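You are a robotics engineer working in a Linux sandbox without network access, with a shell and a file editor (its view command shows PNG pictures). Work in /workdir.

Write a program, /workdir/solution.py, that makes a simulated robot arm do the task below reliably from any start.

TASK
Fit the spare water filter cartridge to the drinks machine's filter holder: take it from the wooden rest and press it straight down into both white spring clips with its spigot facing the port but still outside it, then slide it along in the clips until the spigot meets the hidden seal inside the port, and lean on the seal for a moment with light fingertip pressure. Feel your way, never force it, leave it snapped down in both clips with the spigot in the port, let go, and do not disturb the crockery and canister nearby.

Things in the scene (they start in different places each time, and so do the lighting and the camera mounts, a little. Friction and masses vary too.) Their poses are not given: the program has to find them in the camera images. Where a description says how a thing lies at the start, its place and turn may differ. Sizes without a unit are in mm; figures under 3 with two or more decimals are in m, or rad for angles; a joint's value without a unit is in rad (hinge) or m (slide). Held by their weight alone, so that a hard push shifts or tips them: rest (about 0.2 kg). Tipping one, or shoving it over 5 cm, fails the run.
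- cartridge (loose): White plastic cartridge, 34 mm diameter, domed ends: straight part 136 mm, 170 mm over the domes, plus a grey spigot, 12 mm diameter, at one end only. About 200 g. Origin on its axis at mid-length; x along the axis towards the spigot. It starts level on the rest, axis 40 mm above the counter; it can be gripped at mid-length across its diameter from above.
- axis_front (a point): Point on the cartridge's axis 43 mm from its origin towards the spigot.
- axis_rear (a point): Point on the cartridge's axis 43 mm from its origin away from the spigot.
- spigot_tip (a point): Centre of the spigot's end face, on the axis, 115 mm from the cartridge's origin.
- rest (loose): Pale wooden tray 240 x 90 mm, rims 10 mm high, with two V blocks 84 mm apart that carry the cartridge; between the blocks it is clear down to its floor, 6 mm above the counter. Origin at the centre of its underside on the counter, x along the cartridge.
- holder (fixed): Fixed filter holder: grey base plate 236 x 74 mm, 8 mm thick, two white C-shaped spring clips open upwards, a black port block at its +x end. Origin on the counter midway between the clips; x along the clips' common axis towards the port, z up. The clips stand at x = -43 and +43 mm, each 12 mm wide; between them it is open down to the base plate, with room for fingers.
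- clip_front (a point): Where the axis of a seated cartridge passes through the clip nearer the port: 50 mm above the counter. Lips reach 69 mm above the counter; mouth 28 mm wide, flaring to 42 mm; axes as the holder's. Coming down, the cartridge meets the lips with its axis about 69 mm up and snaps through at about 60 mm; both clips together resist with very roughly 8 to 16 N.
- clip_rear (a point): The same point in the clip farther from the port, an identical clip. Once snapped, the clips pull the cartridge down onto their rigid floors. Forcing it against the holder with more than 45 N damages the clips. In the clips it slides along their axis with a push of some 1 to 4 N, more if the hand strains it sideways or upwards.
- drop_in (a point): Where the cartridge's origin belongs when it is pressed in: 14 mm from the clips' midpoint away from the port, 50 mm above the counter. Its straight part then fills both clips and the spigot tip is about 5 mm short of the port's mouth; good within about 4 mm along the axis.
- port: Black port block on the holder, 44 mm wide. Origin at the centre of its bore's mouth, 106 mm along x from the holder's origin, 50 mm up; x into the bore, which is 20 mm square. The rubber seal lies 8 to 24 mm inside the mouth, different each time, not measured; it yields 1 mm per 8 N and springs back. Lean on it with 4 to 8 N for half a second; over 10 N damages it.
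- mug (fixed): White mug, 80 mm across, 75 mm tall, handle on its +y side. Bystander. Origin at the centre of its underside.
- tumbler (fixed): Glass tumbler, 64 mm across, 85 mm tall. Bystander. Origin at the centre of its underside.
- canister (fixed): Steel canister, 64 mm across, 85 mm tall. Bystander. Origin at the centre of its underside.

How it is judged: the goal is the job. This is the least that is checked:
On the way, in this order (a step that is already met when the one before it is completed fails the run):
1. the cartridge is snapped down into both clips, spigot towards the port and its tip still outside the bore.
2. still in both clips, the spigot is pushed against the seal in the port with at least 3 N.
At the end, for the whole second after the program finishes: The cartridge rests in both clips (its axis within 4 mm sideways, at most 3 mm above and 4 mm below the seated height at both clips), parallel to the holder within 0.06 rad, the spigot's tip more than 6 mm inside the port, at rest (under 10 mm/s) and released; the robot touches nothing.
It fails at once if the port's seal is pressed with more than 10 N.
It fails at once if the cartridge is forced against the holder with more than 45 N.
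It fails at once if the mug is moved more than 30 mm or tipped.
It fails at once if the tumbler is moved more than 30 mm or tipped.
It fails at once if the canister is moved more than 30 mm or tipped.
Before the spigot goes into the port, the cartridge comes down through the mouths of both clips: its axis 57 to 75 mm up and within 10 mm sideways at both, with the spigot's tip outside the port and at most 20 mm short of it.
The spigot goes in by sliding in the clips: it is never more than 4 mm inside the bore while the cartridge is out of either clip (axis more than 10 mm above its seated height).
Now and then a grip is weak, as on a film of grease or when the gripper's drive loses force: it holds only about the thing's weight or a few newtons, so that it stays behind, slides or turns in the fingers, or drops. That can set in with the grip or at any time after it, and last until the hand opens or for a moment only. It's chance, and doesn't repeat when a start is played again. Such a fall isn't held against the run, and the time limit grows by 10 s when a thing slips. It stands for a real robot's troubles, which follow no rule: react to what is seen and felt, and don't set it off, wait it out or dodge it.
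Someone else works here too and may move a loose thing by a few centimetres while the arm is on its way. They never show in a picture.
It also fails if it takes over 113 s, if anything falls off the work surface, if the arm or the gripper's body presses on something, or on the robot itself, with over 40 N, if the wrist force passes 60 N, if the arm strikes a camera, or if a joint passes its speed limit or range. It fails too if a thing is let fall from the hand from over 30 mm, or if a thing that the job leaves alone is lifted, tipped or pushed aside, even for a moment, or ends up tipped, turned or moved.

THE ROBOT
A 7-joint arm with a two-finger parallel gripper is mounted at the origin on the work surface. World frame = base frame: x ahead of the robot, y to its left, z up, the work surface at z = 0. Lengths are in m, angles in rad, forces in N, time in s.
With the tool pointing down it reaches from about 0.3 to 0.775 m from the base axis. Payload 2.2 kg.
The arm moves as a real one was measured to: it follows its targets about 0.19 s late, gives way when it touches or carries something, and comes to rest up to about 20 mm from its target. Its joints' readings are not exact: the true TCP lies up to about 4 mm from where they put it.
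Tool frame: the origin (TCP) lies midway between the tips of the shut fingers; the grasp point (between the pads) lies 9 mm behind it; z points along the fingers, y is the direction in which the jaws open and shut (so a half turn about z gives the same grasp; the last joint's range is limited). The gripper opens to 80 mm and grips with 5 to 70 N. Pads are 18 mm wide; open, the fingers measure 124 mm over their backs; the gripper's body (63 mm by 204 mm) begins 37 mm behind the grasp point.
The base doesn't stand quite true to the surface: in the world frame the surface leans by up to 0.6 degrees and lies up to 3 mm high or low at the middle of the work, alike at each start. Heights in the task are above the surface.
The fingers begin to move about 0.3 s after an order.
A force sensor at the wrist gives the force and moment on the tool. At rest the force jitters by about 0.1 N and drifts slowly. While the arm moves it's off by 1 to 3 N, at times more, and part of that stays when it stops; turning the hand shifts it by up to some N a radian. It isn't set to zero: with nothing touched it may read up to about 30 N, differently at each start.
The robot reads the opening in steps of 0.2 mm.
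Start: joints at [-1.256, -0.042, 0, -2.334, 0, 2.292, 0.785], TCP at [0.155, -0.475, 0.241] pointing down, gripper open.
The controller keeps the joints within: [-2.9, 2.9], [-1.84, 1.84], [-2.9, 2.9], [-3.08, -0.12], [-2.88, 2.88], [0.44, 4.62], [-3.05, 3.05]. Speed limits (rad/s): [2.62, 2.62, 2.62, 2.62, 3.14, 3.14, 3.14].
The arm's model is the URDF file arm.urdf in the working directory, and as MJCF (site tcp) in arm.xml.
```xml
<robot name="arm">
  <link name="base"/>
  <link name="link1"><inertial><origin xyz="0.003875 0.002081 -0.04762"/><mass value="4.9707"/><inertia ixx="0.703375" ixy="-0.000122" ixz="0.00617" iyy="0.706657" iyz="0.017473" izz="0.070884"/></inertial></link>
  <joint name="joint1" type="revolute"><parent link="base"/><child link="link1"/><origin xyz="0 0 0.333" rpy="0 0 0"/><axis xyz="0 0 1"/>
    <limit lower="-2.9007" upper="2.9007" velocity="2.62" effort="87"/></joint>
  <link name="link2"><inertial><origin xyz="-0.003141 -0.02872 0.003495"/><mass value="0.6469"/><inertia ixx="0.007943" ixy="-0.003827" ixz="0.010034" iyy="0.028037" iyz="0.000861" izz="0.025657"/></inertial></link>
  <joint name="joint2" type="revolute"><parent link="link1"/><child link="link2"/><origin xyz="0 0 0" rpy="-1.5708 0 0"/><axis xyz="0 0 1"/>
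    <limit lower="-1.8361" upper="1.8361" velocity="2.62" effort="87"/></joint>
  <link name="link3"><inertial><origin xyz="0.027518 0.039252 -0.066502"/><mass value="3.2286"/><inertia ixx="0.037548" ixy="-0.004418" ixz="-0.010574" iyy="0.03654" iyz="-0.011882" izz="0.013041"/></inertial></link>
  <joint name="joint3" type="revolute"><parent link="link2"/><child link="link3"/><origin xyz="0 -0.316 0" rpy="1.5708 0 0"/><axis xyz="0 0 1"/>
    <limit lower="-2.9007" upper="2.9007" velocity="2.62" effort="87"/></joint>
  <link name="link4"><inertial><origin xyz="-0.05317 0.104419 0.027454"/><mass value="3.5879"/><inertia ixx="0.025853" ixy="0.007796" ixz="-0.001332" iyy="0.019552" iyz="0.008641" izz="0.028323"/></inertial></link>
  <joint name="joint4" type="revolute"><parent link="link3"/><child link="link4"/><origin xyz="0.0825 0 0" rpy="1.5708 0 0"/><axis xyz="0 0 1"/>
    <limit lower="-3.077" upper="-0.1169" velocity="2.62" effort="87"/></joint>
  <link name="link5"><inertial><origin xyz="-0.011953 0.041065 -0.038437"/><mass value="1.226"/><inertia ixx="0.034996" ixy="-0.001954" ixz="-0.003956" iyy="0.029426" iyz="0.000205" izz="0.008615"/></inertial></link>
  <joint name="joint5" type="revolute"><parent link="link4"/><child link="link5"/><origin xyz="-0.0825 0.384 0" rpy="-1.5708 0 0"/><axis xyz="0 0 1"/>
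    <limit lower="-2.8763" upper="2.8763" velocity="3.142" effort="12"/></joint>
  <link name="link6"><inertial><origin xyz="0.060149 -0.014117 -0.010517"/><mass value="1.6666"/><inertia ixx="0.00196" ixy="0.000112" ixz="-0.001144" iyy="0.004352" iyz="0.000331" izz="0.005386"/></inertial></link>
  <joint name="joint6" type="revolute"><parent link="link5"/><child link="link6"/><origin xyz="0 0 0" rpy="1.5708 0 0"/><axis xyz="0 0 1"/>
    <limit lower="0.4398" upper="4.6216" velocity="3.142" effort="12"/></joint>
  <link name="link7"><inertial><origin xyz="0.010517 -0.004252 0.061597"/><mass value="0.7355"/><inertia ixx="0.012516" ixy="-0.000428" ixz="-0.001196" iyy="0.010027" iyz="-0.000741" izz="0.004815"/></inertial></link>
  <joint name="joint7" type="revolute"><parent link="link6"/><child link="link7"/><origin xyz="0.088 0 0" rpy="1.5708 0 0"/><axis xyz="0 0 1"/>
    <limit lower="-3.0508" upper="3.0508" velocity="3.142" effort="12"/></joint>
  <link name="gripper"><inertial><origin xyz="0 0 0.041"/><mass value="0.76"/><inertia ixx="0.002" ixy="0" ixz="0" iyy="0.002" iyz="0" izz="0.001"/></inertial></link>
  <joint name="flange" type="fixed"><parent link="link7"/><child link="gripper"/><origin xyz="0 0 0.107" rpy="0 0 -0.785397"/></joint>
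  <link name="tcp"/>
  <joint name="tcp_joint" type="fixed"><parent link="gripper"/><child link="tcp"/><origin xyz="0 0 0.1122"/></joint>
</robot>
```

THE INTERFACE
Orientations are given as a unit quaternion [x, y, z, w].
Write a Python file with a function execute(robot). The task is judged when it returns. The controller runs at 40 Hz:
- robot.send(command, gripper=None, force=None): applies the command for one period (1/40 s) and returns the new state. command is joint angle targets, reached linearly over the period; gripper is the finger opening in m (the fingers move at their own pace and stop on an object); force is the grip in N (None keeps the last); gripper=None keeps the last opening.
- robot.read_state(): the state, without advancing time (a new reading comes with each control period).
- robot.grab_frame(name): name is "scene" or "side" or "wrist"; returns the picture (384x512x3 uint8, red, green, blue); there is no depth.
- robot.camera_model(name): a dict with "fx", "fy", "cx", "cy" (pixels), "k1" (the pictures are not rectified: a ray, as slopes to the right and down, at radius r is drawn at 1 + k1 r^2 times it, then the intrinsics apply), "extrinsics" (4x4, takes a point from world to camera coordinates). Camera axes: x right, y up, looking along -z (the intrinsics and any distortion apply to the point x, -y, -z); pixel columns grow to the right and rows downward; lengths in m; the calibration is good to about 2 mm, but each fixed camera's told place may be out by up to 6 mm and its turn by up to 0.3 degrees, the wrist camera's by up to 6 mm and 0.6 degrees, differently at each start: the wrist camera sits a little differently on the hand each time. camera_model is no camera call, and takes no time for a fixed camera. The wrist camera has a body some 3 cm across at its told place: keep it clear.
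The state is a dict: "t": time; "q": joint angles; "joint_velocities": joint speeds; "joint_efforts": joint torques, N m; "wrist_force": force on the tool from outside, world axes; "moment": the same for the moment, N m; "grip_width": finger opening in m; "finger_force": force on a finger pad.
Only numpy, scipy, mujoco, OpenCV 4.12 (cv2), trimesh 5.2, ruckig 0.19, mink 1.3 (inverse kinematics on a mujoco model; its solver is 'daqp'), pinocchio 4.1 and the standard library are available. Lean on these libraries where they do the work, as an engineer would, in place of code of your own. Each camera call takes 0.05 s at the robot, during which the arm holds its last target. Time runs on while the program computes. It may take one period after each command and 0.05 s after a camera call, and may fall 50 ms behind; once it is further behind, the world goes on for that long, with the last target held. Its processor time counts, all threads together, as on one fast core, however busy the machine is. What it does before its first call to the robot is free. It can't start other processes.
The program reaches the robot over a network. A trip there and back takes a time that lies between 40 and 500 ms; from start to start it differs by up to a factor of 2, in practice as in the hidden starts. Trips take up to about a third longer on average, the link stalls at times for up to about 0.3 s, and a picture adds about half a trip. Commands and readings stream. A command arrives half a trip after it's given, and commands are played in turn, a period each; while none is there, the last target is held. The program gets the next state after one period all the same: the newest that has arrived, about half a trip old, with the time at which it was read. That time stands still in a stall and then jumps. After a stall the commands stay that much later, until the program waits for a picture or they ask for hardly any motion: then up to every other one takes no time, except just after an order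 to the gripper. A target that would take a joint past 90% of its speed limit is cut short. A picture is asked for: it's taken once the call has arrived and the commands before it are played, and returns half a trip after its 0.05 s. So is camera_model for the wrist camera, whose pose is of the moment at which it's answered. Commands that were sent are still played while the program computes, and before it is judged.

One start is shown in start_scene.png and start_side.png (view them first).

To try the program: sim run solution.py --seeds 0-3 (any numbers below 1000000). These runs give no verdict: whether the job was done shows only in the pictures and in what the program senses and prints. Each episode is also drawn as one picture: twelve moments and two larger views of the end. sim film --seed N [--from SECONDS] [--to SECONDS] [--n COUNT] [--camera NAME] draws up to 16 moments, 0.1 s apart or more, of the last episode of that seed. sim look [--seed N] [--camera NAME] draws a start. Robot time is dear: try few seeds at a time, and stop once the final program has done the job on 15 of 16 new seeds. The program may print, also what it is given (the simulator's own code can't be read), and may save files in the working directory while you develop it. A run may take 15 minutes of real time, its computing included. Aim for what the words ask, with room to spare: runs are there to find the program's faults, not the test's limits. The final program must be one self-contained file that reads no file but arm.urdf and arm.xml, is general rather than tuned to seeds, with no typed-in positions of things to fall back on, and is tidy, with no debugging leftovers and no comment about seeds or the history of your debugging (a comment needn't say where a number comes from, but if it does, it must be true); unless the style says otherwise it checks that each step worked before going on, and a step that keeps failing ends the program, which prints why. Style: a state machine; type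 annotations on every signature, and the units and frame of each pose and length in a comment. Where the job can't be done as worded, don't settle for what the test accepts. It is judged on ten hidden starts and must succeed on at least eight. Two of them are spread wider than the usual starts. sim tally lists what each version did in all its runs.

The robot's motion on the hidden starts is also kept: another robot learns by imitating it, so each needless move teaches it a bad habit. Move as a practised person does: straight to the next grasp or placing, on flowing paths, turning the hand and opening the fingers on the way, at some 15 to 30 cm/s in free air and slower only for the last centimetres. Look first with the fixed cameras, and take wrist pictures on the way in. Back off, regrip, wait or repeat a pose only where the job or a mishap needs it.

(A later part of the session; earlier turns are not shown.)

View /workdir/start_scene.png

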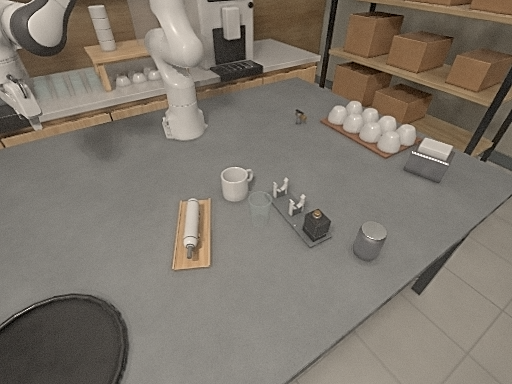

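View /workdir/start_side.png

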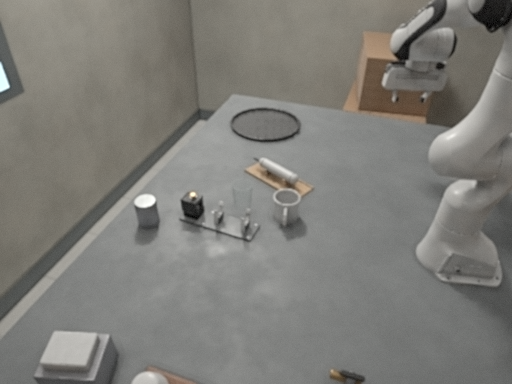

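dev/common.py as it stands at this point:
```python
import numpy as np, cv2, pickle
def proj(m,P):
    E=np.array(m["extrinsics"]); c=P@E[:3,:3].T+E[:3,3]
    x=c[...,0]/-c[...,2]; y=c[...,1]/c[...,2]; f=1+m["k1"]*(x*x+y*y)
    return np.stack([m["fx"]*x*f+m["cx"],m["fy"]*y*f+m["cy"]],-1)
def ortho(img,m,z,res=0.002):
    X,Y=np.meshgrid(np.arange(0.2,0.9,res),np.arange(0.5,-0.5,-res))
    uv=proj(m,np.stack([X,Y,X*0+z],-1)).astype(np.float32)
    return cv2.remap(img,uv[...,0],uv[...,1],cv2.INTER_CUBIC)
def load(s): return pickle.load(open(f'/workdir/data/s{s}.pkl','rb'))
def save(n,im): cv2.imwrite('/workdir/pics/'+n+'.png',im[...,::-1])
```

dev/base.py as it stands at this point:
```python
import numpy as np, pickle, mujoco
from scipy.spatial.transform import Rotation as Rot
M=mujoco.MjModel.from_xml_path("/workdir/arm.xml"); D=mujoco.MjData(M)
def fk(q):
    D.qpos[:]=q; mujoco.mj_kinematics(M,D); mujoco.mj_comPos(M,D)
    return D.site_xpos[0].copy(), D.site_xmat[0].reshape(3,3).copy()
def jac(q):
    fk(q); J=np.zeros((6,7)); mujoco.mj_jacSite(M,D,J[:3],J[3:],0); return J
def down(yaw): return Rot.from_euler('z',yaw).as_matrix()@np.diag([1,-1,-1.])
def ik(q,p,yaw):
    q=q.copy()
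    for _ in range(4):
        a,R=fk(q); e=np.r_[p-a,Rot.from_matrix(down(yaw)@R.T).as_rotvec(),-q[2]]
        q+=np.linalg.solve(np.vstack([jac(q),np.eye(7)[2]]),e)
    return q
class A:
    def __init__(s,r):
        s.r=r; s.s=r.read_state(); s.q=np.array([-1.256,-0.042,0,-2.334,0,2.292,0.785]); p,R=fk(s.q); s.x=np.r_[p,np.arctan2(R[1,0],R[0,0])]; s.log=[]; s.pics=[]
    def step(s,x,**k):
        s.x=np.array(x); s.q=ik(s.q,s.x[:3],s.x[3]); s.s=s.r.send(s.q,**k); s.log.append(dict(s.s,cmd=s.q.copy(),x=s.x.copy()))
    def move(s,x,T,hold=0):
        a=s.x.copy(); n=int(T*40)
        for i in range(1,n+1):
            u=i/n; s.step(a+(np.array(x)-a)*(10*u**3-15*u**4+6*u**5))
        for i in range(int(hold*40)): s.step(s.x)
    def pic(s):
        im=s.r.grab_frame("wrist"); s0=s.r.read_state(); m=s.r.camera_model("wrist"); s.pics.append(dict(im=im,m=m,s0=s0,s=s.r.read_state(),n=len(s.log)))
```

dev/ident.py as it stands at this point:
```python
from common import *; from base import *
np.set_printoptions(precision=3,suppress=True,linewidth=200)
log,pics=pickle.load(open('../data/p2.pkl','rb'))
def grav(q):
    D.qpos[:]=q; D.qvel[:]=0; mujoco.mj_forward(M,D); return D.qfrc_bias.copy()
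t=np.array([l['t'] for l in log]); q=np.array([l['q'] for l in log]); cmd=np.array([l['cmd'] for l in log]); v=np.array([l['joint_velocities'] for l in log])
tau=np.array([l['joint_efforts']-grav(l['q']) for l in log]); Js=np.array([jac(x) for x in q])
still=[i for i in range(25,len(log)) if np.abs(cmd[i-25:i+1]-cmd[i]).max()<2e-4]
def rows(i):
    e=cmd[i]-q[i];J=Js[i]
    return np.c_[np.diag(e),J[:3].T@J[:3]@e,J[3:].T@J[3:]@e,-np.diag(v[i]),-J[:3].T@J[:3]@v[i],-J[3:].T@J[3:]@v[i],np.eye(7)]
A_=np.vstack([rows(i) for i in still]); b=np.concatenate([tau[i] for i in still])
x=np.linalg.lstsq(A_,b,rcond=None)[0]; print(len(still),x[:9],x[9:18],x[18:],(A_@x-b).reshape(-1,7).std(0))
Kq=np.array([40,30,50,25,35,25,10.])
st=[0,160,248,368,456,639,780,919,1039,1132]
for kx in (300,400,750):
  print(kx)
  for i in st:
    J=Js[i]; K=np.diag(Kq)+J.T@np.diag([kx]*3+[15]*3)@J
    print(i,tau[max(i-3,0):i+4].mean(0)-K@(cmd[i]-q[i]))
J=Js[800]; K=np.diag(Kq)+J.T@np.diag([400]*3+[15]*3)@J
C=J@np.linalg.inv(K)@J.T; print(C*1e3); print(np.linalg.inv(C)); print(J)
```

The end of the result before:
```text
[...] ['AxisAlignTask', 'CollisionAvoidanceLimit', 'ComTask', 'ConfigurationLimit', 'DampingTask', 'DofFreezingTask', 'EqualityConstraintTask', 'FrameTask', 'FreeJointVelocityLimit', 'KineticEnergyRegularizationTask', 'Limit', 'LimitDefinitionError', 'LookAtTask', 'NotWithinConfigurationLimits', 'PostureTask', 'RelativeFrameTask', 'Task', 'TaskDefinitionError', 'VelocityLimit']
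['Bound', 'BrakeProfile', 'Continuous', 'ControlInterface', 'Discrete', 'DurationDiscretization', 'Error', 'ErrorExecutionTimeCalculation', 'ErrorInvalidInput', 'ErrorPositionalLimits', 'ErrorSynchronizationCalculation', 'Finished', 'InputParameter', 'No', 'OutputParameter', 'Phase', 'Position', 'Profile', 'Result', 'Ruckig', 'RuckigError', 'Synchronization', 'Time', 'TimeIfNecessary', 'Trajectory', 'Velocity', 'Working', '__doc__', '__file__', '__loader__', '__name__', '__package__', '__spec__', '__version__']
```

```bash
cd /workdir/dev; cat > part1.py <<'E'
"""Fit the water filter cartridge into its holder and lean it on the port's seal.

Units are m, rad, N and s unless a comment says px.

Frames (all have z up when level):
  world      the robot's base frame.
  hand       origin at the grasp point, x towards the wrist camera, y along the jaws, z from the tips to the wrist.
  cartridge  origin on the axis at mid-length, x towards the spigot.
  holder     origin on the counter midway between the clips, x towards the port.
A Pose is [x, y, z, roll, pitch, yaw] of one frame in another; a Transform is the same as a 4x4 matrix.
"""
from __future__ import annotations

import itertools
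from collections import Counter, deque
from enum import Enum, auto
from typing import Any, Callable, NamedTuple, Sequence

import cv2
import mink
import mujoco
import numpy as np
import ruckig
from scipy.interpolate import BSpline
from scipy.spatial.transform import Rotation

Array = np.ndarray
Pose = np.ndarray
Transform = np.ndarray

# Cartridge (m, cartridge frame).
RADIUS = 0.017
STRAIGHT_X = 0.068
RING_X = 0.066
SPIGOT_TIP_X = 0.115
SPIGOT_RADIUS = 0.006
REST_Z = 0.040  # m, height of the axis above the counter when on the rest

# Holder (m, holder frame).
CLIP_X = 0.043
SEAT_Z = 0.050
LIP_Z = 0.069
DROP_IN_X = -0.014
MOUTH_X = 0.106
SEAL_DEPTHS = (0.008, 0.024)  # m inside the mouth: nearest and farthest


# ------------------------------------------------------------------------------------------------ geometry

def matrix(pose: Sequence[float]) -> Transform:
    """Transform of a pose."""
    result = np.eye(4)
    result[:3, :3] = Rotation.from_euler("xyz", pose[3:]).as_matrix()
    result[:3, 3] = pose[:3]
    return result


def pose_of(transform: Transform) -> Pose:
    """Pose of a transform."""
    return np.r_[transform[:3, 3], Rotation.from_matrix(transform[:3, :3]).as_euler("xyz")]


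def shift(x: float = 0.0, y: float = 0.0, z: float = 0.0) -> Transform:
    """Pure translation (m)."""
    return matrix([x, y, z, 0.0, 0.0, 0.0])


def apply(transform: Transform, points: Array) -> Array:
    """Points (..., 3; m) taken from a frame into its parent."""
    return points @ transform[:3, :3].T + transform[:3, 3]


def box(xs: Sequence[float], ys: Sequence[float], zs: Sequence[float]) -> Array:
    """Every combination of the given coordinates (m), as points."""
    return np.array(list(itertools.product(xs, ys, zs)), float)


def turned(profile: Sequence[tuple[float, float]], count: int = 32) -> Array:
    """Points (m) of a solid of revolution about x, from (x, radius) pairs."""
    angles = np.linspace(0, 2 * np.pi, count, endpoint=False)
    return np.vstack([np.c_[np.full(count, x), r * np.cos(angles), r * np.sin(angles)] for x, r in profile])


def stud(x: float, y: float, zs: Sequence[float], radius: float) -> Array:
    """Points (m) of an upright cylinder."""
    return turned([(z, radius) for z in zs], 16)[:, [1, 2, 0]] + [x, y, 0.0]


# -------------------------------------------------------------------------------------------------- vision

class Tone(Enum):
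    """How a part differs from what lies around it in a picture."""
    DARK = 0
    LIGHT = 1
    WARM = 2
    ANY = 3
    UNUSED = 4  # the part only hides others


class Part(NamedTuple):
    """A convex piece of a thing."""
    points: Array  # m, the thing's frame
    tone: Tone


class Edges(NamedTuple):
    """Places where a model expects a step in the picture."""
    points: Array   # m, the thing's frame
    normals: Array  # unit vectors in the picture, pointing out of the part
    tones: Array    # Tone values


class Probe(NamedTuple):
    """Points of a thing, all at one height, that should (weight > 0) or should not show a cue."""
    cue: str
    weight: float
    points: Array  # m, the thing's frame


class Fit(NamedTuple):
    """A model laid over pictures."""
    transform: Transform  # the thing in the views' frame
    quality: float        # share of its visible edges that were found


class View:
    """One picture and the camera that took it."""

    def __init__(self, picture: Array, lens: dict[str, Any], camera: Transform) -> None:
        self.lens = lens
        self.camera = camera  # the camera in the frame in which things are to be located
        self.extrinsics = np.linalg.inv(camera)
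        rgb = cv2.GaussianBlur(picture.astype(np.float32), (0, 0), 0.7) + 12.0
        self.light = np.log(rgb.mean(axis=2))
        self.warmth = np.log(rgb[..., 0] / rgb[..., 2])
        self.clear = np.zeros(picture.shape[:2], np.uint8)
        self.clear[3:-3, 3:-3] = 1

    def project(self, points: Array) -> Array:
        """Pixels (px) at which points (m, the view's frame) are drawn."""
        local = apply(self.extrinsics, points)
        slopes = np.clip(local[..., :2] * [1, -1] / np.maximum(-local[..., 2:], 1e-3), -1.5, 1.5)
        slopes *= 1 + self.lens["k1"] * (slopes ** 2).sum(axis=-1, keepdims=True)
        return slopes * [self.lens["fx"], self.lens["fy"]] + [self.lens["cx"], self.lens["cy"]]

    def hide(self, points: Array) -> None:
        """Ignore what lies behind the convex body with these corners (m, the view's frame)."""
        hull = cv2.convexHull(np.rint(self.project(points)).astype(np.int32))
        cv2.fillConvexPoly(self.clear, hull, 0)
        cv2.polylines(self.clear, [hull], True, 0, 7)

    def cues(self) -> dict[str, Array]:
        """Per pixel, from 0 to 1: wood or brass, black, white, and thin dark line."""
        coarse = cv2.resize(self.light, None, fx=0.125, fy=0.125, interpolation=cv2.INTER_AREA)
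        around = cv2.medianBlur((coarse * 45).astype(np.uint8), 13).astype(np.float32) / 45
        contrast = self.light - cv2.resize(around, self.light.shape[::-1])
        warm = np.clip((self.warmth - np.median(self.warmth) - 0.08) / 0.2, 0, 1)
        groove = cv2.morphologyEx(self.light, cv2.MORPH_BLACKHAT, np.ones((11, 11), np.uint8))
        return {"warm": warm,
                "black": np.clip(-contrast / 0.8, 0, 1),
                "white": np.clip(0.5 + contrast / 0.6, 0, 1) * (1 - warm),
                "line": cv2.dilate(np.clip(groove / 0.3, 0, 1) * (1 - warm), np.ones((3, 3), np.uint8))}


Model = Callable[[View, Transform], Edges]


def sample(image: Array, pixels: Array) -> Array:
    """Interpolated values of an image at a 2-D array of pixels (px); 0 outside it."""
    return cv2.remap(image, pixels.astype(np.float32), None, cv2.INTER_LINEAR)


def join(pieces: Sequence[Edges]) -> Edges:
    """Several sets of edges as one."""
    return Edges(*(np.concatenate(column) for column in zip(*pieces)))


def trace(points: Array, pixels: Array, tone: Tone) -> Edges:
    """Edges every 2 px along a line of points (m) that runs clockwise round a part in the picture."""
    steps = np.diff(pixels, axis=0)
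    lengths = np.linalg.norm(steps, axis=1) + 1e-9
    ends = np.cumsum(lengths)
    stations = np.arange(1.0, ends[-1], 2.0)
    index = np.searchsorted(ends, stations)
    left = ((ends[index] - stations) / lengths[index])[:, None]
    normals = steps[index][:, ::-1] * [1, -1] / lengths[index, None]
    return Edges(points[index] * left + points[index + 1] * (1 - left), normals, np.full(len(index), tone.value))


def outlines(parts: Sequence[Part], view: View, thing: Transform) -> Edges:
    """Outlines of convex parts, less the stretches that nearer parts hide."""
    eye = apply(np.linalg.inv(thing), view.camera[:3, 3])  # m, the thing's frame
    covered = np.zeros_like(view.clear)
    pieces = []
    for part in sorted(parts, key=lambda p: np.linalg.norm(p.points.mean(axis=0) - eye)):
        pixels = view.project(apply(thing, part.points))
        hull = cv2.convexHull(pixels.astype(np.float32), returnPoints=False).ravel()
        loop = np.r_[hull, hull[0]]
        edges = trace(part.points[loop], pixels[loop], part.tone)
        if part.tone is not Tone.UNUSED and len(edges.points):
            seen = sample(covered, view.project(apply(thing, edges.points))[None])[0] == 0
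            pieces.append(Edges(*(column[seen] for column in edges)))
        cv2.fillConvexPoly(covered, np.rint(pixels[hull]).astype(np.int32), 1)
    return join(pieces)


def holder_parts() -> list[Part]:
    """Port block, its brass cap, the plate's screws, and the clips on their black pedestals (m, holder frame)."""
    parts = [Part(box((MOUTH_X, 0.157), (-0.022, 0.022), (0.008, 0.072)), Tone.DARK),
             Part(stud(0.126, 0.0, (0.076, 0.085), 0.008), Tone.WARM)]
    parts += [Part(stud(x, y, (0.009, 0.011), 0.004), Tone.LIGHT) for x in (-0.064, 0.080) for y in (-0.029, 0.029)]
    jaw = [(0.003, 0.033), (0.012, 0.037), (0.018, 0.049), (0.015, 0.061), (0.0225, 0.069)]  # (y, z) up one jaw
    for x in (-CLIP_X, CLIP_X):
        xs = (x - 0.006, x + 0.006)
        parts.append(Part(box(xs, (-0.016, 0.016), (0.008, 0.030)), Tone.UNUSED))
        for side, (low, high) in itertools.product((-1, 1), zip(jaw, jaw[1:])):
            corners = [box(xs, (side * y - 0.0005, side * y + 0.0005), (z,)) for y, z in (low, high)]
            parts.append(Part(np.vstack(corners), Tone.LIGHT))
    return parts


HOLDER_PARTS = holder_parts()
# Cartridge body and spigot (m, cartridge frame).
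BODY = turned([(end * (STRAIGHT_X + RADIUS * np.sin(a)), RADIUS * np.cos(a))
               for end in (-1, 1) for a in np.linspace(0, np.pi / 2, 8)])
SPIGOT = turned([(0.087, SPIGOT_RADIUS), (SPIGOT_TIP_X, SPIGOT_RADIUS)])


def holder_edges(view: View, holder: Transform) -> Edges:
    """Model of the holder."""
    return outlines(HOLDER_PARTS, view, holder)


def cartridge_outline(view: View, cartridge: Transform) -> Edges:
    """Model of the cartridge from afar."""
    return outlines([Part(BODY, Tone.ANY), Part(SPIGOT, Tone.ANY)], view, cartridge)


def cartridge_edges(view: View, cartridge: Transform) -> Edges:
    """Model of the cartridge from close by, where both sides of its two dark rings show."""
    eye = apply(np.linalg.inv(cartridge), view.camera[:3, 3])  # m, cartridge frame
    angles = np.arctan2(eye[2], eye[1]) + np.linspace(-1.0, 1.0, 15)
    pieces = [cartridge_outline(view, cartridge)]
    for x, side in itertools.product((-RING_X, RING_X), (-1, 1)):
        arc = np.c_[np.full(15, x + side * 0.001), RADIUS * np.cos(angles), RADIUS * np.sin(angles)][::-side]
        pieces.append(trace(arc, view.project(apply(cartridge, arc)), Tone.DARK))
    return join(pieces)


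# Borders of the open gripper's +y pad (m, hand frame), clockwise as the wrist camera sees them.
PAD_BORDERS = np.array([[[0.0087, 0.0495, -0.0090], [0.0087, 0.0415, -0.0090]],
                        [[-0.0087, 0.0403, 0.0030], [-0.0087, 0.0403, 0.0080]],
                        [[-0.0087, 0.0412, 0.0085], [-0.0087, 0.0478, 0.0085]],
                        [[0.0087, 0.0505, 0.0070], [0.0087, 0.0505, -0.0075]],
                        [[0.0075, 0.0403, -0.0090], [0.0040, 0.0403, -0.0090]]])


def pad_edges(view: View, hand: Transform) -> Edges:
    """Model of the open gripper's two black pads."""
    lines = [*PAD_BORDERS, *(PAD_BORDERS[:, ::-1] * [1, -1, 1])]
    return join([trace(line, view.project(apply(hand, line)), Tone.DARK) for line in lines])


def match(view: View, model: Model, thing: Transform, reach: float) -> tuple[Edges, Array, Array]:
    """A model's visible edges, how far (px) each is from the best step within reach (px), and that step's strength."""
    edges = model(view, thing)
    pixels = view.project(apply(thing, edges.points))
    seen = sample(view.clear, pixels[None])[0] > 0
    edges, pixels = Edges(*(column[seen] for column in edges)), pixels[seen]
    if not seen.any():
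        return edges, np.zeros(0), np.zeros(0)
    offsets = np.arange(-reach - 1.0, reach + 1.25, 0.5)
    scan = np.clip(pixels[:, None] + offsets[:, None] * edges.normals[:, None], 0, np.array(view.light.shape[::-1]) - 1)
    light, warmth = (values[:, 2:] - values[:, :-2] for values in (sample(view.light, scan), sample(view.warmth, scan)))
    steps = np.choose(edges.tones[:, None], [light, -light, -warmth, np.hypot(light, warmth)])
    before, middle, after = steps[:, :-2], steps[:, 1:-1], steps[:, 2:]
    offsets = offsets[2:-2]
    peaks = np.where((middle >= before) & (middle > after), np.clip(middle - 0.012, 0, None), 0)
    best = np.arange(len(peaks)), np.argmax(np.sqrt(peaks) * np.exp(-0.5 * (offsets / reach) ** 2), axis=1)
    fraction = (after[best] - before[best]) / np.maximum(2 * middle[best] - before[best] - after[best], 1e-6)
    return edges, offsets[best[1]] + 0.25 * np.clip(fraction, -1, 1), np.tanh(peaks[best] / 0.03)


def refine(views: Sequence[View], model: Model, guess: Transform, spread: Sequence[float],
           reaches: Sequence[float] = (6, 5, 4, 3, 2, 2)) -> Fit:
    """Pull a model onto the pictures' edges. spread: doubt about the guess along and about its own axes (m, rad)."""
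    spread = np.asarray(spread)
    nudges = [matrix(row) for row in np.diag(spread * 0.01)]
    thing, moved = guess, np.zeros(6)
    for reach in reaches:
        columns = []
        for view in views:
            edges, gaps, strengths = match(view, model, thing, reach)
            pixels = view.project(apply(thing, edges.points))
            slopes = [((view.project(apply(thing @ nudge, edges.points)) - pixels) * edges.normals).sum(axis=1) / 0.01
                      for nudge in nudges]
            columns.append((np.transpose(slopes), gaps, strengths))
        slopes, gaps, strengths = (np.concatenate(column) for column in zip(*columns))
        step = np.zeros(6)
        for tolerance in reach * np.array([1.0, 0.5, 0.3, 0.3]):
            weighted = slopes.T * 0.3 * strengths / (1 + ((gaps - slopes @ step) / tolerance) ** 2) ** 2
            step = np.linalg.solve(weighted @ slopes + np.eye(6), weighted @ gaps - moved)
        thing, moved = thing @ matrix(step * spread), moved + step
    matches = [match(view, model, thing, 2) for view in views]
    found = np.concatenate([strengths * (np.abs(gaps) < 1.3) for _, gaps, strengths in matches])
    return Fit(thing, float(found.sum() / max(len(found), 60)))


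def search(views: Sequence[View], probes: Sequence[Probe], centre: Sequence[float], half: Sequence[float],
           cell: float, yaws: Array, count: int) -> list[Fit]:
    """The best few level placings of probes, on a grid of cell (m) within half (m) of centre (m, world)."""
    margin = int(0.17 / cell)
    nx, ny = (2 * int(h / cell) + 1 for h in half)
    xs, ys = (c + cell * (np.arange(n + 2 * margin) - n // 2 - margin) for c, n in zip(centre, (nx, ny)))
    cues = [view.cues() for view in views]
    scores = np.zeros((len(yaws), nx, ny), np.float32)
    pixels: dict[float, list[Array]] = {}
    for probe in probes:
        z = centre[2] + probe.points[0, 2]
        if z not in pixels:
            grid = np.stack(np.broadcast_arrays(xs[:, None], ys[None], z), axis=-1)
            pixels[z] = [view.project(grid) for view in views]
        plan = np.mean([sample(cue[probe.cue], where) for cue, where in zip(cues, pixels[z])], axis=0)
        plan *= probe.weight / len(probe.points)
        for score, yaw in zip(scores, yaws):
            cells = (probe.points[:, 0] + 1j * probe.points[:, 1]) * np.exp(1j * yaw) / cell
            for i, j in np.rint(np.c_[cells.real, cells.imag]).astype(int) + margin:
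                score += plan[i:i + nx, j:j + ny]
    fits, near = [], int(0.02 / cell)
    for _ in range(count):
        k, i, j = np.unravel_index(scores.argmax(), scores.shape)
        fits.append(Fit(matrix([xs[i + margin], ys[j + margin], centre[2], 0, 0, yaws[k]]), float(scores[k, i, j])))
        scores[np.cos(yaws - yaws[k]) > 0.9, max(i - near, 0):i + near + 1, max(j - near, 0):j + near + 1] = -np.inf
    return fits


WORK_CENTRE, WORK_HALF = (0.54, 0.0), (0.28, 0.50)  # m, world: the part of the counter that the arm reaches
ALL_YAWS = np.radians(np.arange(-180, 180, 5))
HOLDER_PROBES = [  # m, holder frame
    Probe("black", 0.5, box((0.115, 0.131, 0.148), (-0.014, 0.014), (0.030,))),
    Probe("black", 0.5, box((0.115, 0.148), (-0.014, 0.014), (0.055,))),
    Probe("black", -0.6, box((0.070, 0.131), (-0.075, 0.075), (0.055,))),
    Probe("warm", 0.4, box((0.126,), (0.0,), (0.082,))),
    Probe("warm", -1.0, box((-0.06, 0.0, 0.06), (-0.025, 0.025), (0.030,))),
    Probe("white", 1.0, box((-CLIP_X, CLIP_X), (-0.018, 0.018), (0.055,))),
    Probe("white", -1.0, box((-0.070, -0.014, 0.014, 0.070), (-0.018, 0.018), (0.055,)))]
ON_REST_PROBES = [  # m, cartridge frame: the cartridge with the wooden tray under it
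    Probe("warm", 1.0, box(np.linspace(-0.11, 0.11, 7), (-0.036, 0.036), (-0.032,))),
    Probe("warm", -0.6, box((-0.09, 0.0, 0.09), (-0.058, 0.058), (-0.032,))),
    Probe("warm", -0.4, box((-0.134, 0.134), (-0.025, 0.025), (-0.032,))),
    Probe("white", 0.5, box(np.linspace(-0.07, 0.07, 5), (0.0,), (0.0,)))]
CLOSE_PROBES = [  # m, cartridge frame: the cartridge from above
    Probe("white", 1.0, box(np.linspace(-0.055, 0.055, 5), (-0.012, 0.012), (0.0,))),
    Probe("white", -1.0, box(np.linspace(-0.055, 0.055, 5), (-0.022, 0.022), (0.0,))),
    Probe("white", 0.3, box((-0.076, 0.076), (0.0,), (0.0,))),
    Probe("line", 0.7, box((-RING_X, RING_X), (-0.007, 0.0, 0.007), (0.016,)))]
HALF_TURN = matrix([0, 0, 0, 0, 0, np.pi])


def best_of(fits: Sequence[Fit]) -> Fit:
    """The fit of the highest quality."""
    return max(fits, key=lambda fit: fit.quality)
E
cat > t_fixed.py <<'E'
from common import *; from part1 import *; import time
def draw(im,v,model,T,k=3,col=(255,0,0)):
    e,g,s=match(v,model,T,2)
    for p,ok in zip(v.project(apply(T,e.points)),(np.abs(g)<1.3)&(s>.3)): cv2.circle(im,tuple(np.rint((p+.5)*k-.5).astype(int)),1,(0,255,0) if ok else col,-1)
def crop(im,c,w,h):
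    im=cv2.copyMakeBorder(im,h,h,w,w,0); c=np.rint(c).astype(int)+[w,h]; return im[c[1]-h//2:c[1]+h//2,c[0]-w//2:c[0]+w//2]
if __name__=="__main__":
  np.set_printoptions(precision=3,suppress=True,linewidth=200); out=[]
  for s in range(16):
    d=load(s); t=time.process_time(); vs=[View(d[c],d[c+'_m'],np.linalg.inv(d[c+'_m']['extrinsics'])) for c in('scene','side')]
    hs=search(vs,HOLDER_PROBES,(*WORK_CENTRE,0),WORK_HALF,.005,ALL_YAWS,3)
    hf=[refine(vs,holder_edges,h.transform,(.01,.01,.001,0,0,.1),(4,3,2)) for h in hs]; h=best_of(hf)
    rs=search(vs,ON_REST_PROBES,(*WORK_CENTRE,REST_Z),WORK_HALF,.005,ALL_YAWS[:36],2)
    cf=[refine(vs,cartridge_outline,rs[0].transform@f,(.005,.005,.001,0,0,.05),(3,2)) for f in (np.eye(4),HALF_TURN)]; c=best_of(cf)
    print(s,round(time.process_time()-t,2),pose_of(h.transform)[[0,1,2,5]],np.array([x.quality for x in hs+hf]),pose_of(c.transform)[[0,1,2,5]],np.array([x.quality for x in rs+cf]))
    row=[]
    for v,n in zip(vs,('scene','side')):
        im=cv2.resize(d[n],None,fx=2,fy=2,interpolation=cv2.INTER_CUBIC); draw(im,v,holder_edges,h.transform,2); draw(im,v,cartridge_outline,c.transform,2)
        row+=[crop(im,2*v.project(apply(h.transform,np.array([.05,0,.04]))),220,180),crop(im,2*v.project(c.transform[:3,3]),220,180)]
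    out.append(np.hstack(row))
  save('fx',np.hstack([np.vstack(out[:8]),np.vstack(out[8:])]))
E
export OMP_NUM_THREADS=1 OPENBLAS_NUM_THREADS=1; python t_fixed.py
```

View /workdir/pics/fx.png

```text
0 0.39 [ 0.539  0.182  0.    -0.342] [1.398 1.305 1.21  0.551 0.302 0.306] [ 0.509 -0.116  0.04   0.34 ] [0.906 0.71  0.782 0.797]
1 0.27 [ 0.479 -0.179  0.     0.388] [1.156 1.133 1.053 0.535 0.299 0.309] [0.497 0.327 0.04  0.141] [0.913 0.704 0.687 0.744]
2 0.2 [ 0.608  0.168 -0.    -0.308] [1.477 1.325 1.274 0.514 0.366 0.243] [ 0.495 -0.27   0.04  -1.043] [1.068 0.84  0.595 0.522]
3 0.2 [ 0.458 -0.159 -0.     0.048] [1.389 1.355 1.312 0.672 0.316 0.415] [0.441 0.23  0.04  2.794] [0.948 0.739 0.747 0.791]
4 0.2 [ 0.548  0.3    0.    -0.282] [1.471 1.285 1.278 0.658 0.346 0.323] [ 0.544 -0.271  0.04  -0.432] [0.967 0.793 0.592 0.539]
5 0.2 [ 0.489 -0.245 -0.    -0.151] [1.435 1.196 1.14  0.697 0.429 0.372] [ 0.58   0.139  0.04  -0.773] [1.149 0.994 0.772 0.679]
6 0.2 [ 0.519  0.25   0.    -0.059] [1.494 1.411 1.333 0.607 0.444 0.344] [ 0.588 -0.164  0.04  -0.331] [1.114 0.877 0.916 0.867]
7 0.2 [ 0.513 -0.083  0.    -0.2  ] [1.351 1.306 1.2   0.62  0.441 0.272] [ 0.526  0.1    0.041 -0.003] [0.969 0.926 0.593 0.802]
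8 0.2 [0.484 0.179 0.    0.223] [1.047 1.046 1.042 0.245 0.45  0.27 ] [ 0.542 -0.288  0.04  -0.46 ] [0.959 0.728 0.625 0.596]
9 0.2 [ 0.565 -0.132  0.     0.112] [1.154 1.089 1.072 0.396 0.387 0.236] [0.519 0.088 0.039 0.034] [0.912 0.784 0.797 0.797]
10 0.19 [ 0.546  0.274  0.    -0.227] [1.146 1.133 1.098 0.386 0.657 0.324] [ 0.549 -0.163  0.039  0.174] [1.091 0.834 0.848 0.947]
11 0.19 [ 0.539  0.106  0.    -0.312] [1.253 1.121 1.099 0.407 0.274 0.245] [ 0.504 -0.277  0.04  -0.318] [1.009 0.798 0.834 0.764]
12 0.2 [ 0.498 -0.159  0.    -0.409] [1.283 1.261 1.252 0.41  0.326 0.25 ] [ 0.508  0.284  0.04  -0.173] [0.988 0.768 0.913 0.88 ]
13 0.19 [ 0.509 -0.274  0.    -0.171] [1.429 1.216 1.183 0.73  0.388 0.446] [ 0.61   0.106  0.04  -0.583] [1.228 1.024 0.86  0.802]
14 0.2 [ 0.55  -0.129  0.     0.256] [1.096 1.093 1.073 0.576 0.255 0.152] [0.491 0.287 0.04  0.695] [0.916 0.71  0.725 0.754]
15 0.19 [ 0.556  0.133 -0.    -0.323] [1.395 1.225 1.211 0.684 0.337 0.244] [ 0.527 -0.142  0.04  -0.317] [1.111 0.898 0.843 0.822]
```

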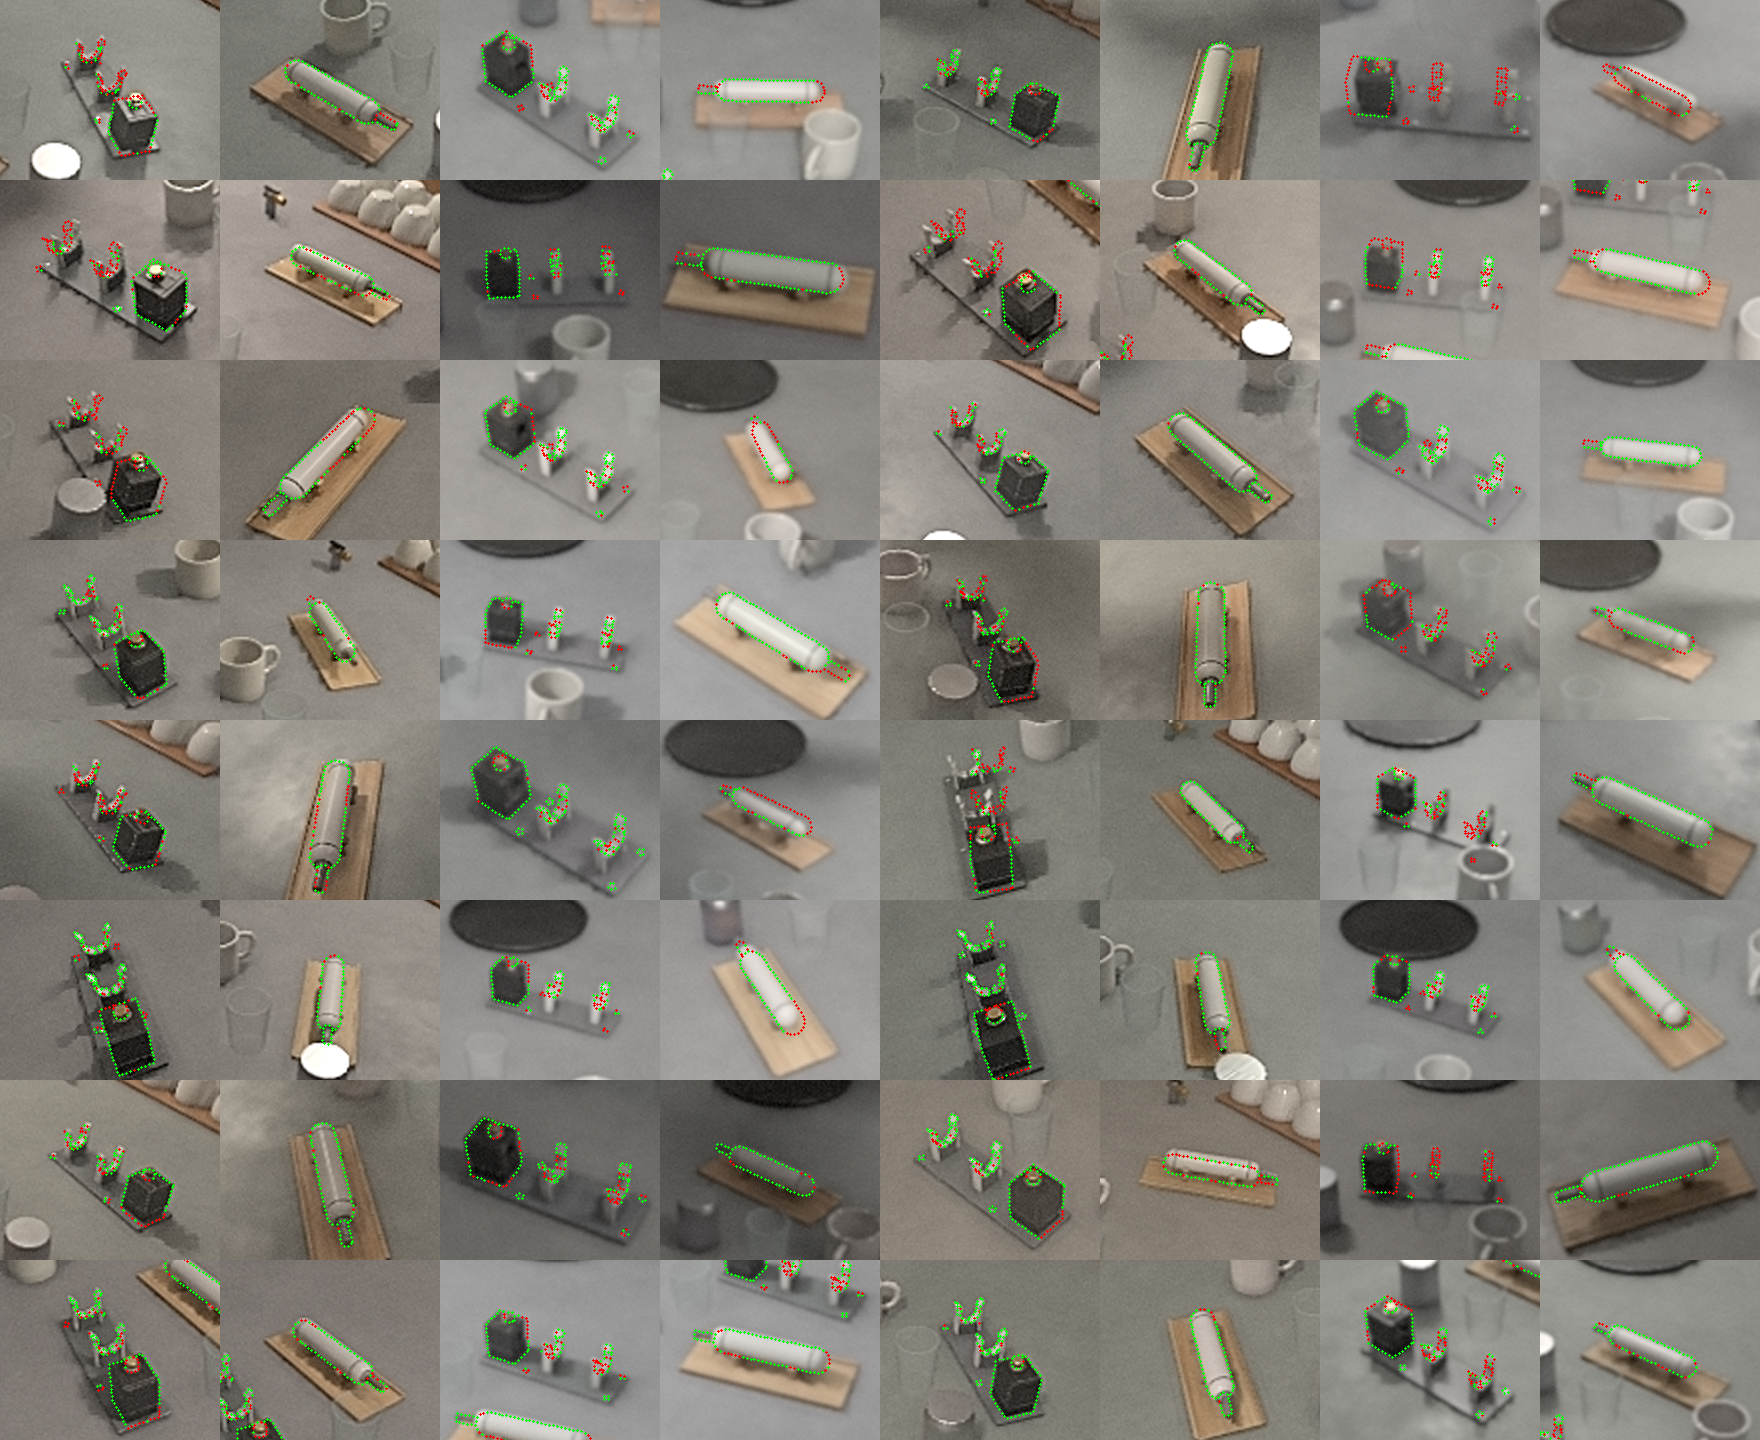

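```bash
cd /workdir/dev; python - <<'E'
s=open('part1.py').read()
s=s.replace('''def search(views''','''def align(view: View, model: Model, guesses: Sequence[Transform], span: int) -> Transform:
    """The guess that covers the most edges once moved in its own xy plane by up to span (px), so moved."""
    pitch = 1 if span < 12 else 2  # px
    shifts = np.array(list(itertools.product(range(-span, span + 1, pitch), repeat=2)), np.float32)
    light = cv2.GaussianBlur(view.light, (0, 0), 0.6 * pitch)
    across, down = (cv2.Sobel(light, cv2.CV_32F, *order, scale=0.125) for order in ((1, 0), (0, 1)))
    fits = []
    for guess in guesses:
        edges = model(view, guess)
        stride = 1 + len(edges.points) // 300
        points, normals, tones = (column[edges.tones != Tone.WARM.value][::stride] for column in edges)
        pixels = view.project(apply(guess, points))
        scan = pixels + shifts[:, None]
        steps = np.tanh((sample(across, scan) * normals[:, 0] + sample(down, scan) * normals[:, 1]) / 0.05)
        steps = np.where(tones == Tone.ANY.value, np.abs(steps), np.where(tones == Tone.LIGHT.value, -steps, steps))
        scores = (steps * sample(view.clear, scan)).mean(axis=1)
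        slopes = [(view.project(apply(guess, points + nudge)) - pixels).mean(axis=0) / 1e-3
                  for nudge in 1e-3 * np.eye(3)[:2]]
        move = np.linalg.solve(np.transpose(slopes), shifts[scores.argmax()])
        fits.append(Fit(guess @ shift(*move), float(scores.max())))
    return best_of(fits).transform


def search(views''')
s+='''

def swung(thing: Transform, pivot_x: float, limit: float, step: float) -> list[Transform]:
    """A thing turned by up to limit (rad) either way about the upright through pivot_x (m, its own frame)."""
    return [thing @ matrix([pivot_x, 0, 0, 0, 0, yaw]) @ shift(-pivot_x) for yaw in np.arange(-limit, limit + 1e-6, step)]


def agree(fits: Sequence[Fit]) -> Fit:
    """The mean of one thing's fits in several cameras, trusting the better ones more."""
    first = fits[0].transform
    qualities = np.array([fit.quality for fit in fits])
    offsets = [pose_of(np.linalg.inv(first) @ fit.transform) for fit in fits]
    return Fit(first @ matrix(np.average(offsets, axis=0, weights=qualities ** 2 + 1e-6)), float(qualities.mean()))


def survey_holder(views: Sequence[View]) -> Fit:
    """The holder in the world, from the fixed cameras."""
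    fits = []
    for rough in search(views, HOLDER_PROBES, (*WORK_CENTRE, 0.0), WORK_HALF, 0.005, ALL_YAWS, 8):
        guesses = swung(rough.transform, 0.13, 0.32, 0.08)
        fits.append(agree([refine(view, holder_edges, align(view, holder_edges, guesses, 6),
                                  (0.005, 0.005, 0, 0, 0, 0.05), (3, 2)) for view in views]))
        if fits[-1].quality > 0.58:
            break
    return best_of(fits)


def spigot_evidence(view: View, cartridge: Transform) -> float:
    """How clearly, from 0 to 1, a spigot shows where this placing of the cartridge has it."""
    _, gaps, strengths = match(view, spigot_outline, cartridge, 2)
    return float((strengths ** 4 * (np.abs(gaps) < 1.3)).sum() / max(len(gaps), 10))


def survey_cartridge(views: Sequence[View], rough: Transform, holder: Transform) -> Fit:
    """The cartridge in the world, from the fixed cameras; pointing the holder's way unless it clearly does not."""
    if rough[:3, 0] @ holder[:3, 0] < 0:
        rough = rough @ HALF_TURN
    fits = [refine(view, body_outline, align(view, body_outline, swung(rough, 0.0, 0.1, 0.05), 7),
                   (0.005, 0.005, 0, 0, 0, 0.05), (3, 2)) for view in views]
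    reversal = np.mean([spigot_evidence(view, fit.transform @ HALF_TURN) - spigot_evidence(view, fit.transform)
                        for view, fit in zip(views, fits)])
    print('rev',round(reversal,2),end=' ')
    fit = agree(fits)
    return Fit(fit.transform @ HALF_TURN, fit.quality) if reversal > 0.2 else fit


def locate_pads(view: View) -> Fit:
    """Where the open hand appears in its own frame, which shows how the wrist camera really sits."""
    rough = align(view, pad_edges, [shift(z=z) for z in np.arange(-0.008, 0.009, 0.002)], 28)
    return refine(view, pad_edges, rough, (0.004, 0.004, 0.004, 0.004, 0.002, 0.007), (5, 4, 3, 2, 2))
'''
s=s.replace('''def cartridge_outline(view: View, cartridge: Transform) -> Edges:
    """Model of the cartridge from afar."""
    return outlines([Part(BODY, Tone.ANY), Part(SPIGOT, Tone.ANY)], view, cartridge)
''','''def body_outline(view: View, cartridge: Transform) -> Edges:
    """Model of the cartridge from afar."""
    return outlines([Part(BODY, Tone.ANY)], view, cartridge)


def spigot_outline(view: View, cartridge: Transform) -> Edges:
    """Model of the spigot alone."""
    return outlines([Part(BODY, Tone.UNUSED), Part(SPIGOT, Tone.ANY)], view, cartridge)
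''').replace("[cartridge_outline(view, cartridge)]","[outlines([Part(BODY, Tone.ANY), Part(SPIGOT, Tone.ANY)], view, cartridge)]")
a=s.index("def refine("); b=s.index("def align(")
s=s[:a]+'''def refine(view: View, model: Model, guess: Transform, spread: Sequence[float],
           reaches: Sequence[float] = (6, 5, 4, 3, 2, 2)) -> Fit:
    """Pull a model onto the picture's edges. spread: doubt about the guess along and about its own axes (m, rad)."""
    spread = np.asarray(spread)
    nudges = [matrix(row) for row in np.diag(spread * 0.01)]
    thing, moved = guess, np.zeros(6)
    for reach in reaches:
        edges, gaps, strengths = match(view, model, thing, reach)
        pixels = view.project(apply(thing, edges.points))
        slopes = np.transpose([((view.project(apply(thing @ nudge, edges.points)) - pixels) * edges.normals).sum(axis=1)
                               for nudge in nudges]) / 0.01
        step = np.zeros(6)
        for tolerance in reach * np.array([1.0, 0.6, 0.4, 0.4]):
            weighted = slopes.T * 0.3 * strengths / (1 + ((gaps - slopes @ step) / tolerance) ** 2) ** 2
            step = np.linalg.solve(weighted @ slopes + np.eye(6), weighted @ gaps - moved)
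        thing, moved = thing @ matrix(step * spread), moved + step
    _, gaps, strengths = match(view, model, thing, 2)
    return Fit(thing, float((strengths * (np.abs(gaps) < 1.3)).sum() / max(len(gaps), 40)))


'''+s[b:]
open('part1.py','w').write(s)
t=open('t_fixed.py').read()
a=t.index("    hs=search"); b=t.index("    row=[]")
t=t[:a]+'''    h=survey_holder(vs)
    rs=search(vs,ON_REST_PROBES,(*WORK_CENTRE,REST_Z),WORK_HALF,.005,ALL_YAWS[:36],1)
    c=survey_cartridge(vs,rs[0].transform,h.transform)
    print(s,round(time.process_time()-t,2),pose_of(h.transform)[[0,1,2,5]],round(h.quality,2),pose_of(c.transform)[[0,1,2,5]],round(c.quality,2),(c.transform-rs[0].transform)[:2,3]*1e3)
'''+t[b:]
open('t_fixed.py','w').write(t)
E
export OMP_NUM_THREADS=1 OPENBLAS_NUM_THREADS=1; python t_fixed.py
cat > t_pads.py <<'E'
from t_fixed import *; import base, part1
np.set_printoptions(precision=2,suppress=True,linewidth=200)
log,pics=pickle.load(open('../data/p2.pkl','rb'))
def hand(q):
    a,R=base.fk(q); T=np.eye(4); T[:3,:3]=R@np.diag([1,-1,-1]); T[:3,3]=a; return T@shift(z=.009)
lens=pics[0]['m']; C=np.linalg.inv(hand(pics[0]['s']['q']))@np.linalg.inv(lens['extrinsics'])
if __name__=="__main__":
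  P=[];ims=[];G=[]
  for s in range(24):
    im=cv2.imread(f'../data/wl{s}.png')[...,::-1].copy(); v=View(im,lens,C); t=time.process_time(); f=locate_pads(v); C2=np.linalg.inv(f.transform)@C
    P.append(np.r_[(C2-C)[:3,3],pose_of(f.transform)[3:]]*1e3); print(s,P[-1],np.linalg.norm(P[-1][:3]).round(1),round(f.quality,2),round(time.process_time()-t,2))
    im=cv2.resize(im,None,fx=2,fy=2); draw(im,v,pad_edges,f.transform,2); ims.append(im[480:720,:900])
    G.append([np.median(match(v,lambda v,T:trace(l,v.project(apply(T,l)),Tone.DARK),f.transform,4)[1]) for l in [*PAD_BORDERS, *(PAD_BORDERS[:, ::-1] * [1, -1, 1])]])
  print(np.mean(P,0),np.std(P,0)); print(np.median(G,0),np.std(G,0))
  save('pads',np.hstack([np.vstack(ims[:4]),np.vstack(ims[4:8])]))
E
python t_pads.py
```

View /workdir/pics/pads.png

```text
rev -0.03 0 0.32 [ 0.534  0.186  0.    -0.334] 0.68 [ 0.515 -0.114  0.04   0.347] 0.97 [9.599 0.838]
0 [ 4.4  -0.14 -0.79  2.36  0.02  6.51] 4.5 0.54 0.05
1 [ 3.78 -5.95  0.43  0.73  0.    2.12] 7.1 0.52 0.04
2 [ 6.03 -1.24  2.08 -2.    0.02 -5.59] 6.5 0.55 0.04
3 [ 0.58 -1.66 -2.13 -0.03  0.04 -0.2 ] 2.8 0.44 0.05
4 [ 0.17 -1.67  5.03 -0.33  0.03 -1.5 ] 5.3 0.44 0.05
5 [-2.9  -1.12  3.8  -0.13  0.03 -0.14] 4.9 0.54 0.05
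6 [ 1.27 -0.17 -3.15  0.6   0.01  1.79] 3.4 0.55 0.05
7 [ 1.43 -4.09 -0.11  1.27  0.02  4.11] 4.3 0.54 0.05
8 [ 3.18 -4.78  0.42 -1.89  0.02 -5.35] 5.8 0.51 0.06
9 [ 1.45  0.32 -3.96 -0.09  0.   -0.37] 4.2 0.59 0.06
10 [ 5.06 -5.84  4.17  0.8   0.    2.34] 8.8 0.52 0.05
11 [ 6.23 -0.71  3.17 -1.14  0.01 -3.18] 7.0 0.54 0.06
12 [-0.85 -2.37 -2.74  0.24  0.    0.39] 3.7 0.54 0.06
13 [ 1.47  0.84 -1.59 -0.97  0.01 -2.63] 2.3 0.55 0.06
14 [ 4.33 -0.3   0.26 -0.02 -0.01 -0.23] 4.4 0.53 0.06
15 [ 0.1  -7.33 -5.46  0.06  0.02 -0.23] 9.1 0.61 0.06
16 [ 4.29 -2.98 -2.27 -1.44  0.03 -4.06] 5.7 0.55 0.06
17 [-2.01 -2.77 -2.11 -2.61 -0.   -7.84] 4.0 0.54 0.06
18 [ 4.55 -1.11 -3.16 -1.79  0.03 -5.  ] 5.7 0.53 0.06
19 [ 2.93 -5.27  0.88 -0.96  0.01 -2.71] 6.1 0.53 0.06
20 [ 1.22 -1.86 -3.88  0.18  0.    0.35] 4.5 0.58 0.06
21 [-0.24 -2.02 -3.38 -0.26  0.03 -1.04] 3.9 0.6 0.05
22 [ 4.15 -1.44  3.4   0.61  0.    2.01] 5.6 0.54 0.06
23 [ 2.7  -1.26 -3.52 -1.86  0.01 -5.18] 4.6 0.53 0.06
[ 2.22 -2.29 -0.61 -0.36  0.01 -1.07] [2.42 2.13 2.92 1.16 0.01 3.34]
[-4.25 -3.21 -0.09 -0.01 -3.48 -4.25 -3.2  -0.02 -0.01 -3.04] [1.51 0.73 1.48 0.07 2.03 1.59 0.46 1.49 0.08 1.14]
Traceback (most recent call last):
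  File "/workdir/dev/t_fixed.py", line 17, in <module>
    im=cv2.resize(d[n],None,fx=2,fy=2,interpolation=cv2.INTER_CUBIC); draw(im,v,holder_edges,h.transform,2); draw(im,v,cartridge_outline,c.transform,2)
                                                                                                                       ^^^^^^^^^^^^^^^^^
NameError: name 'cartridge_outline' is not defined
```

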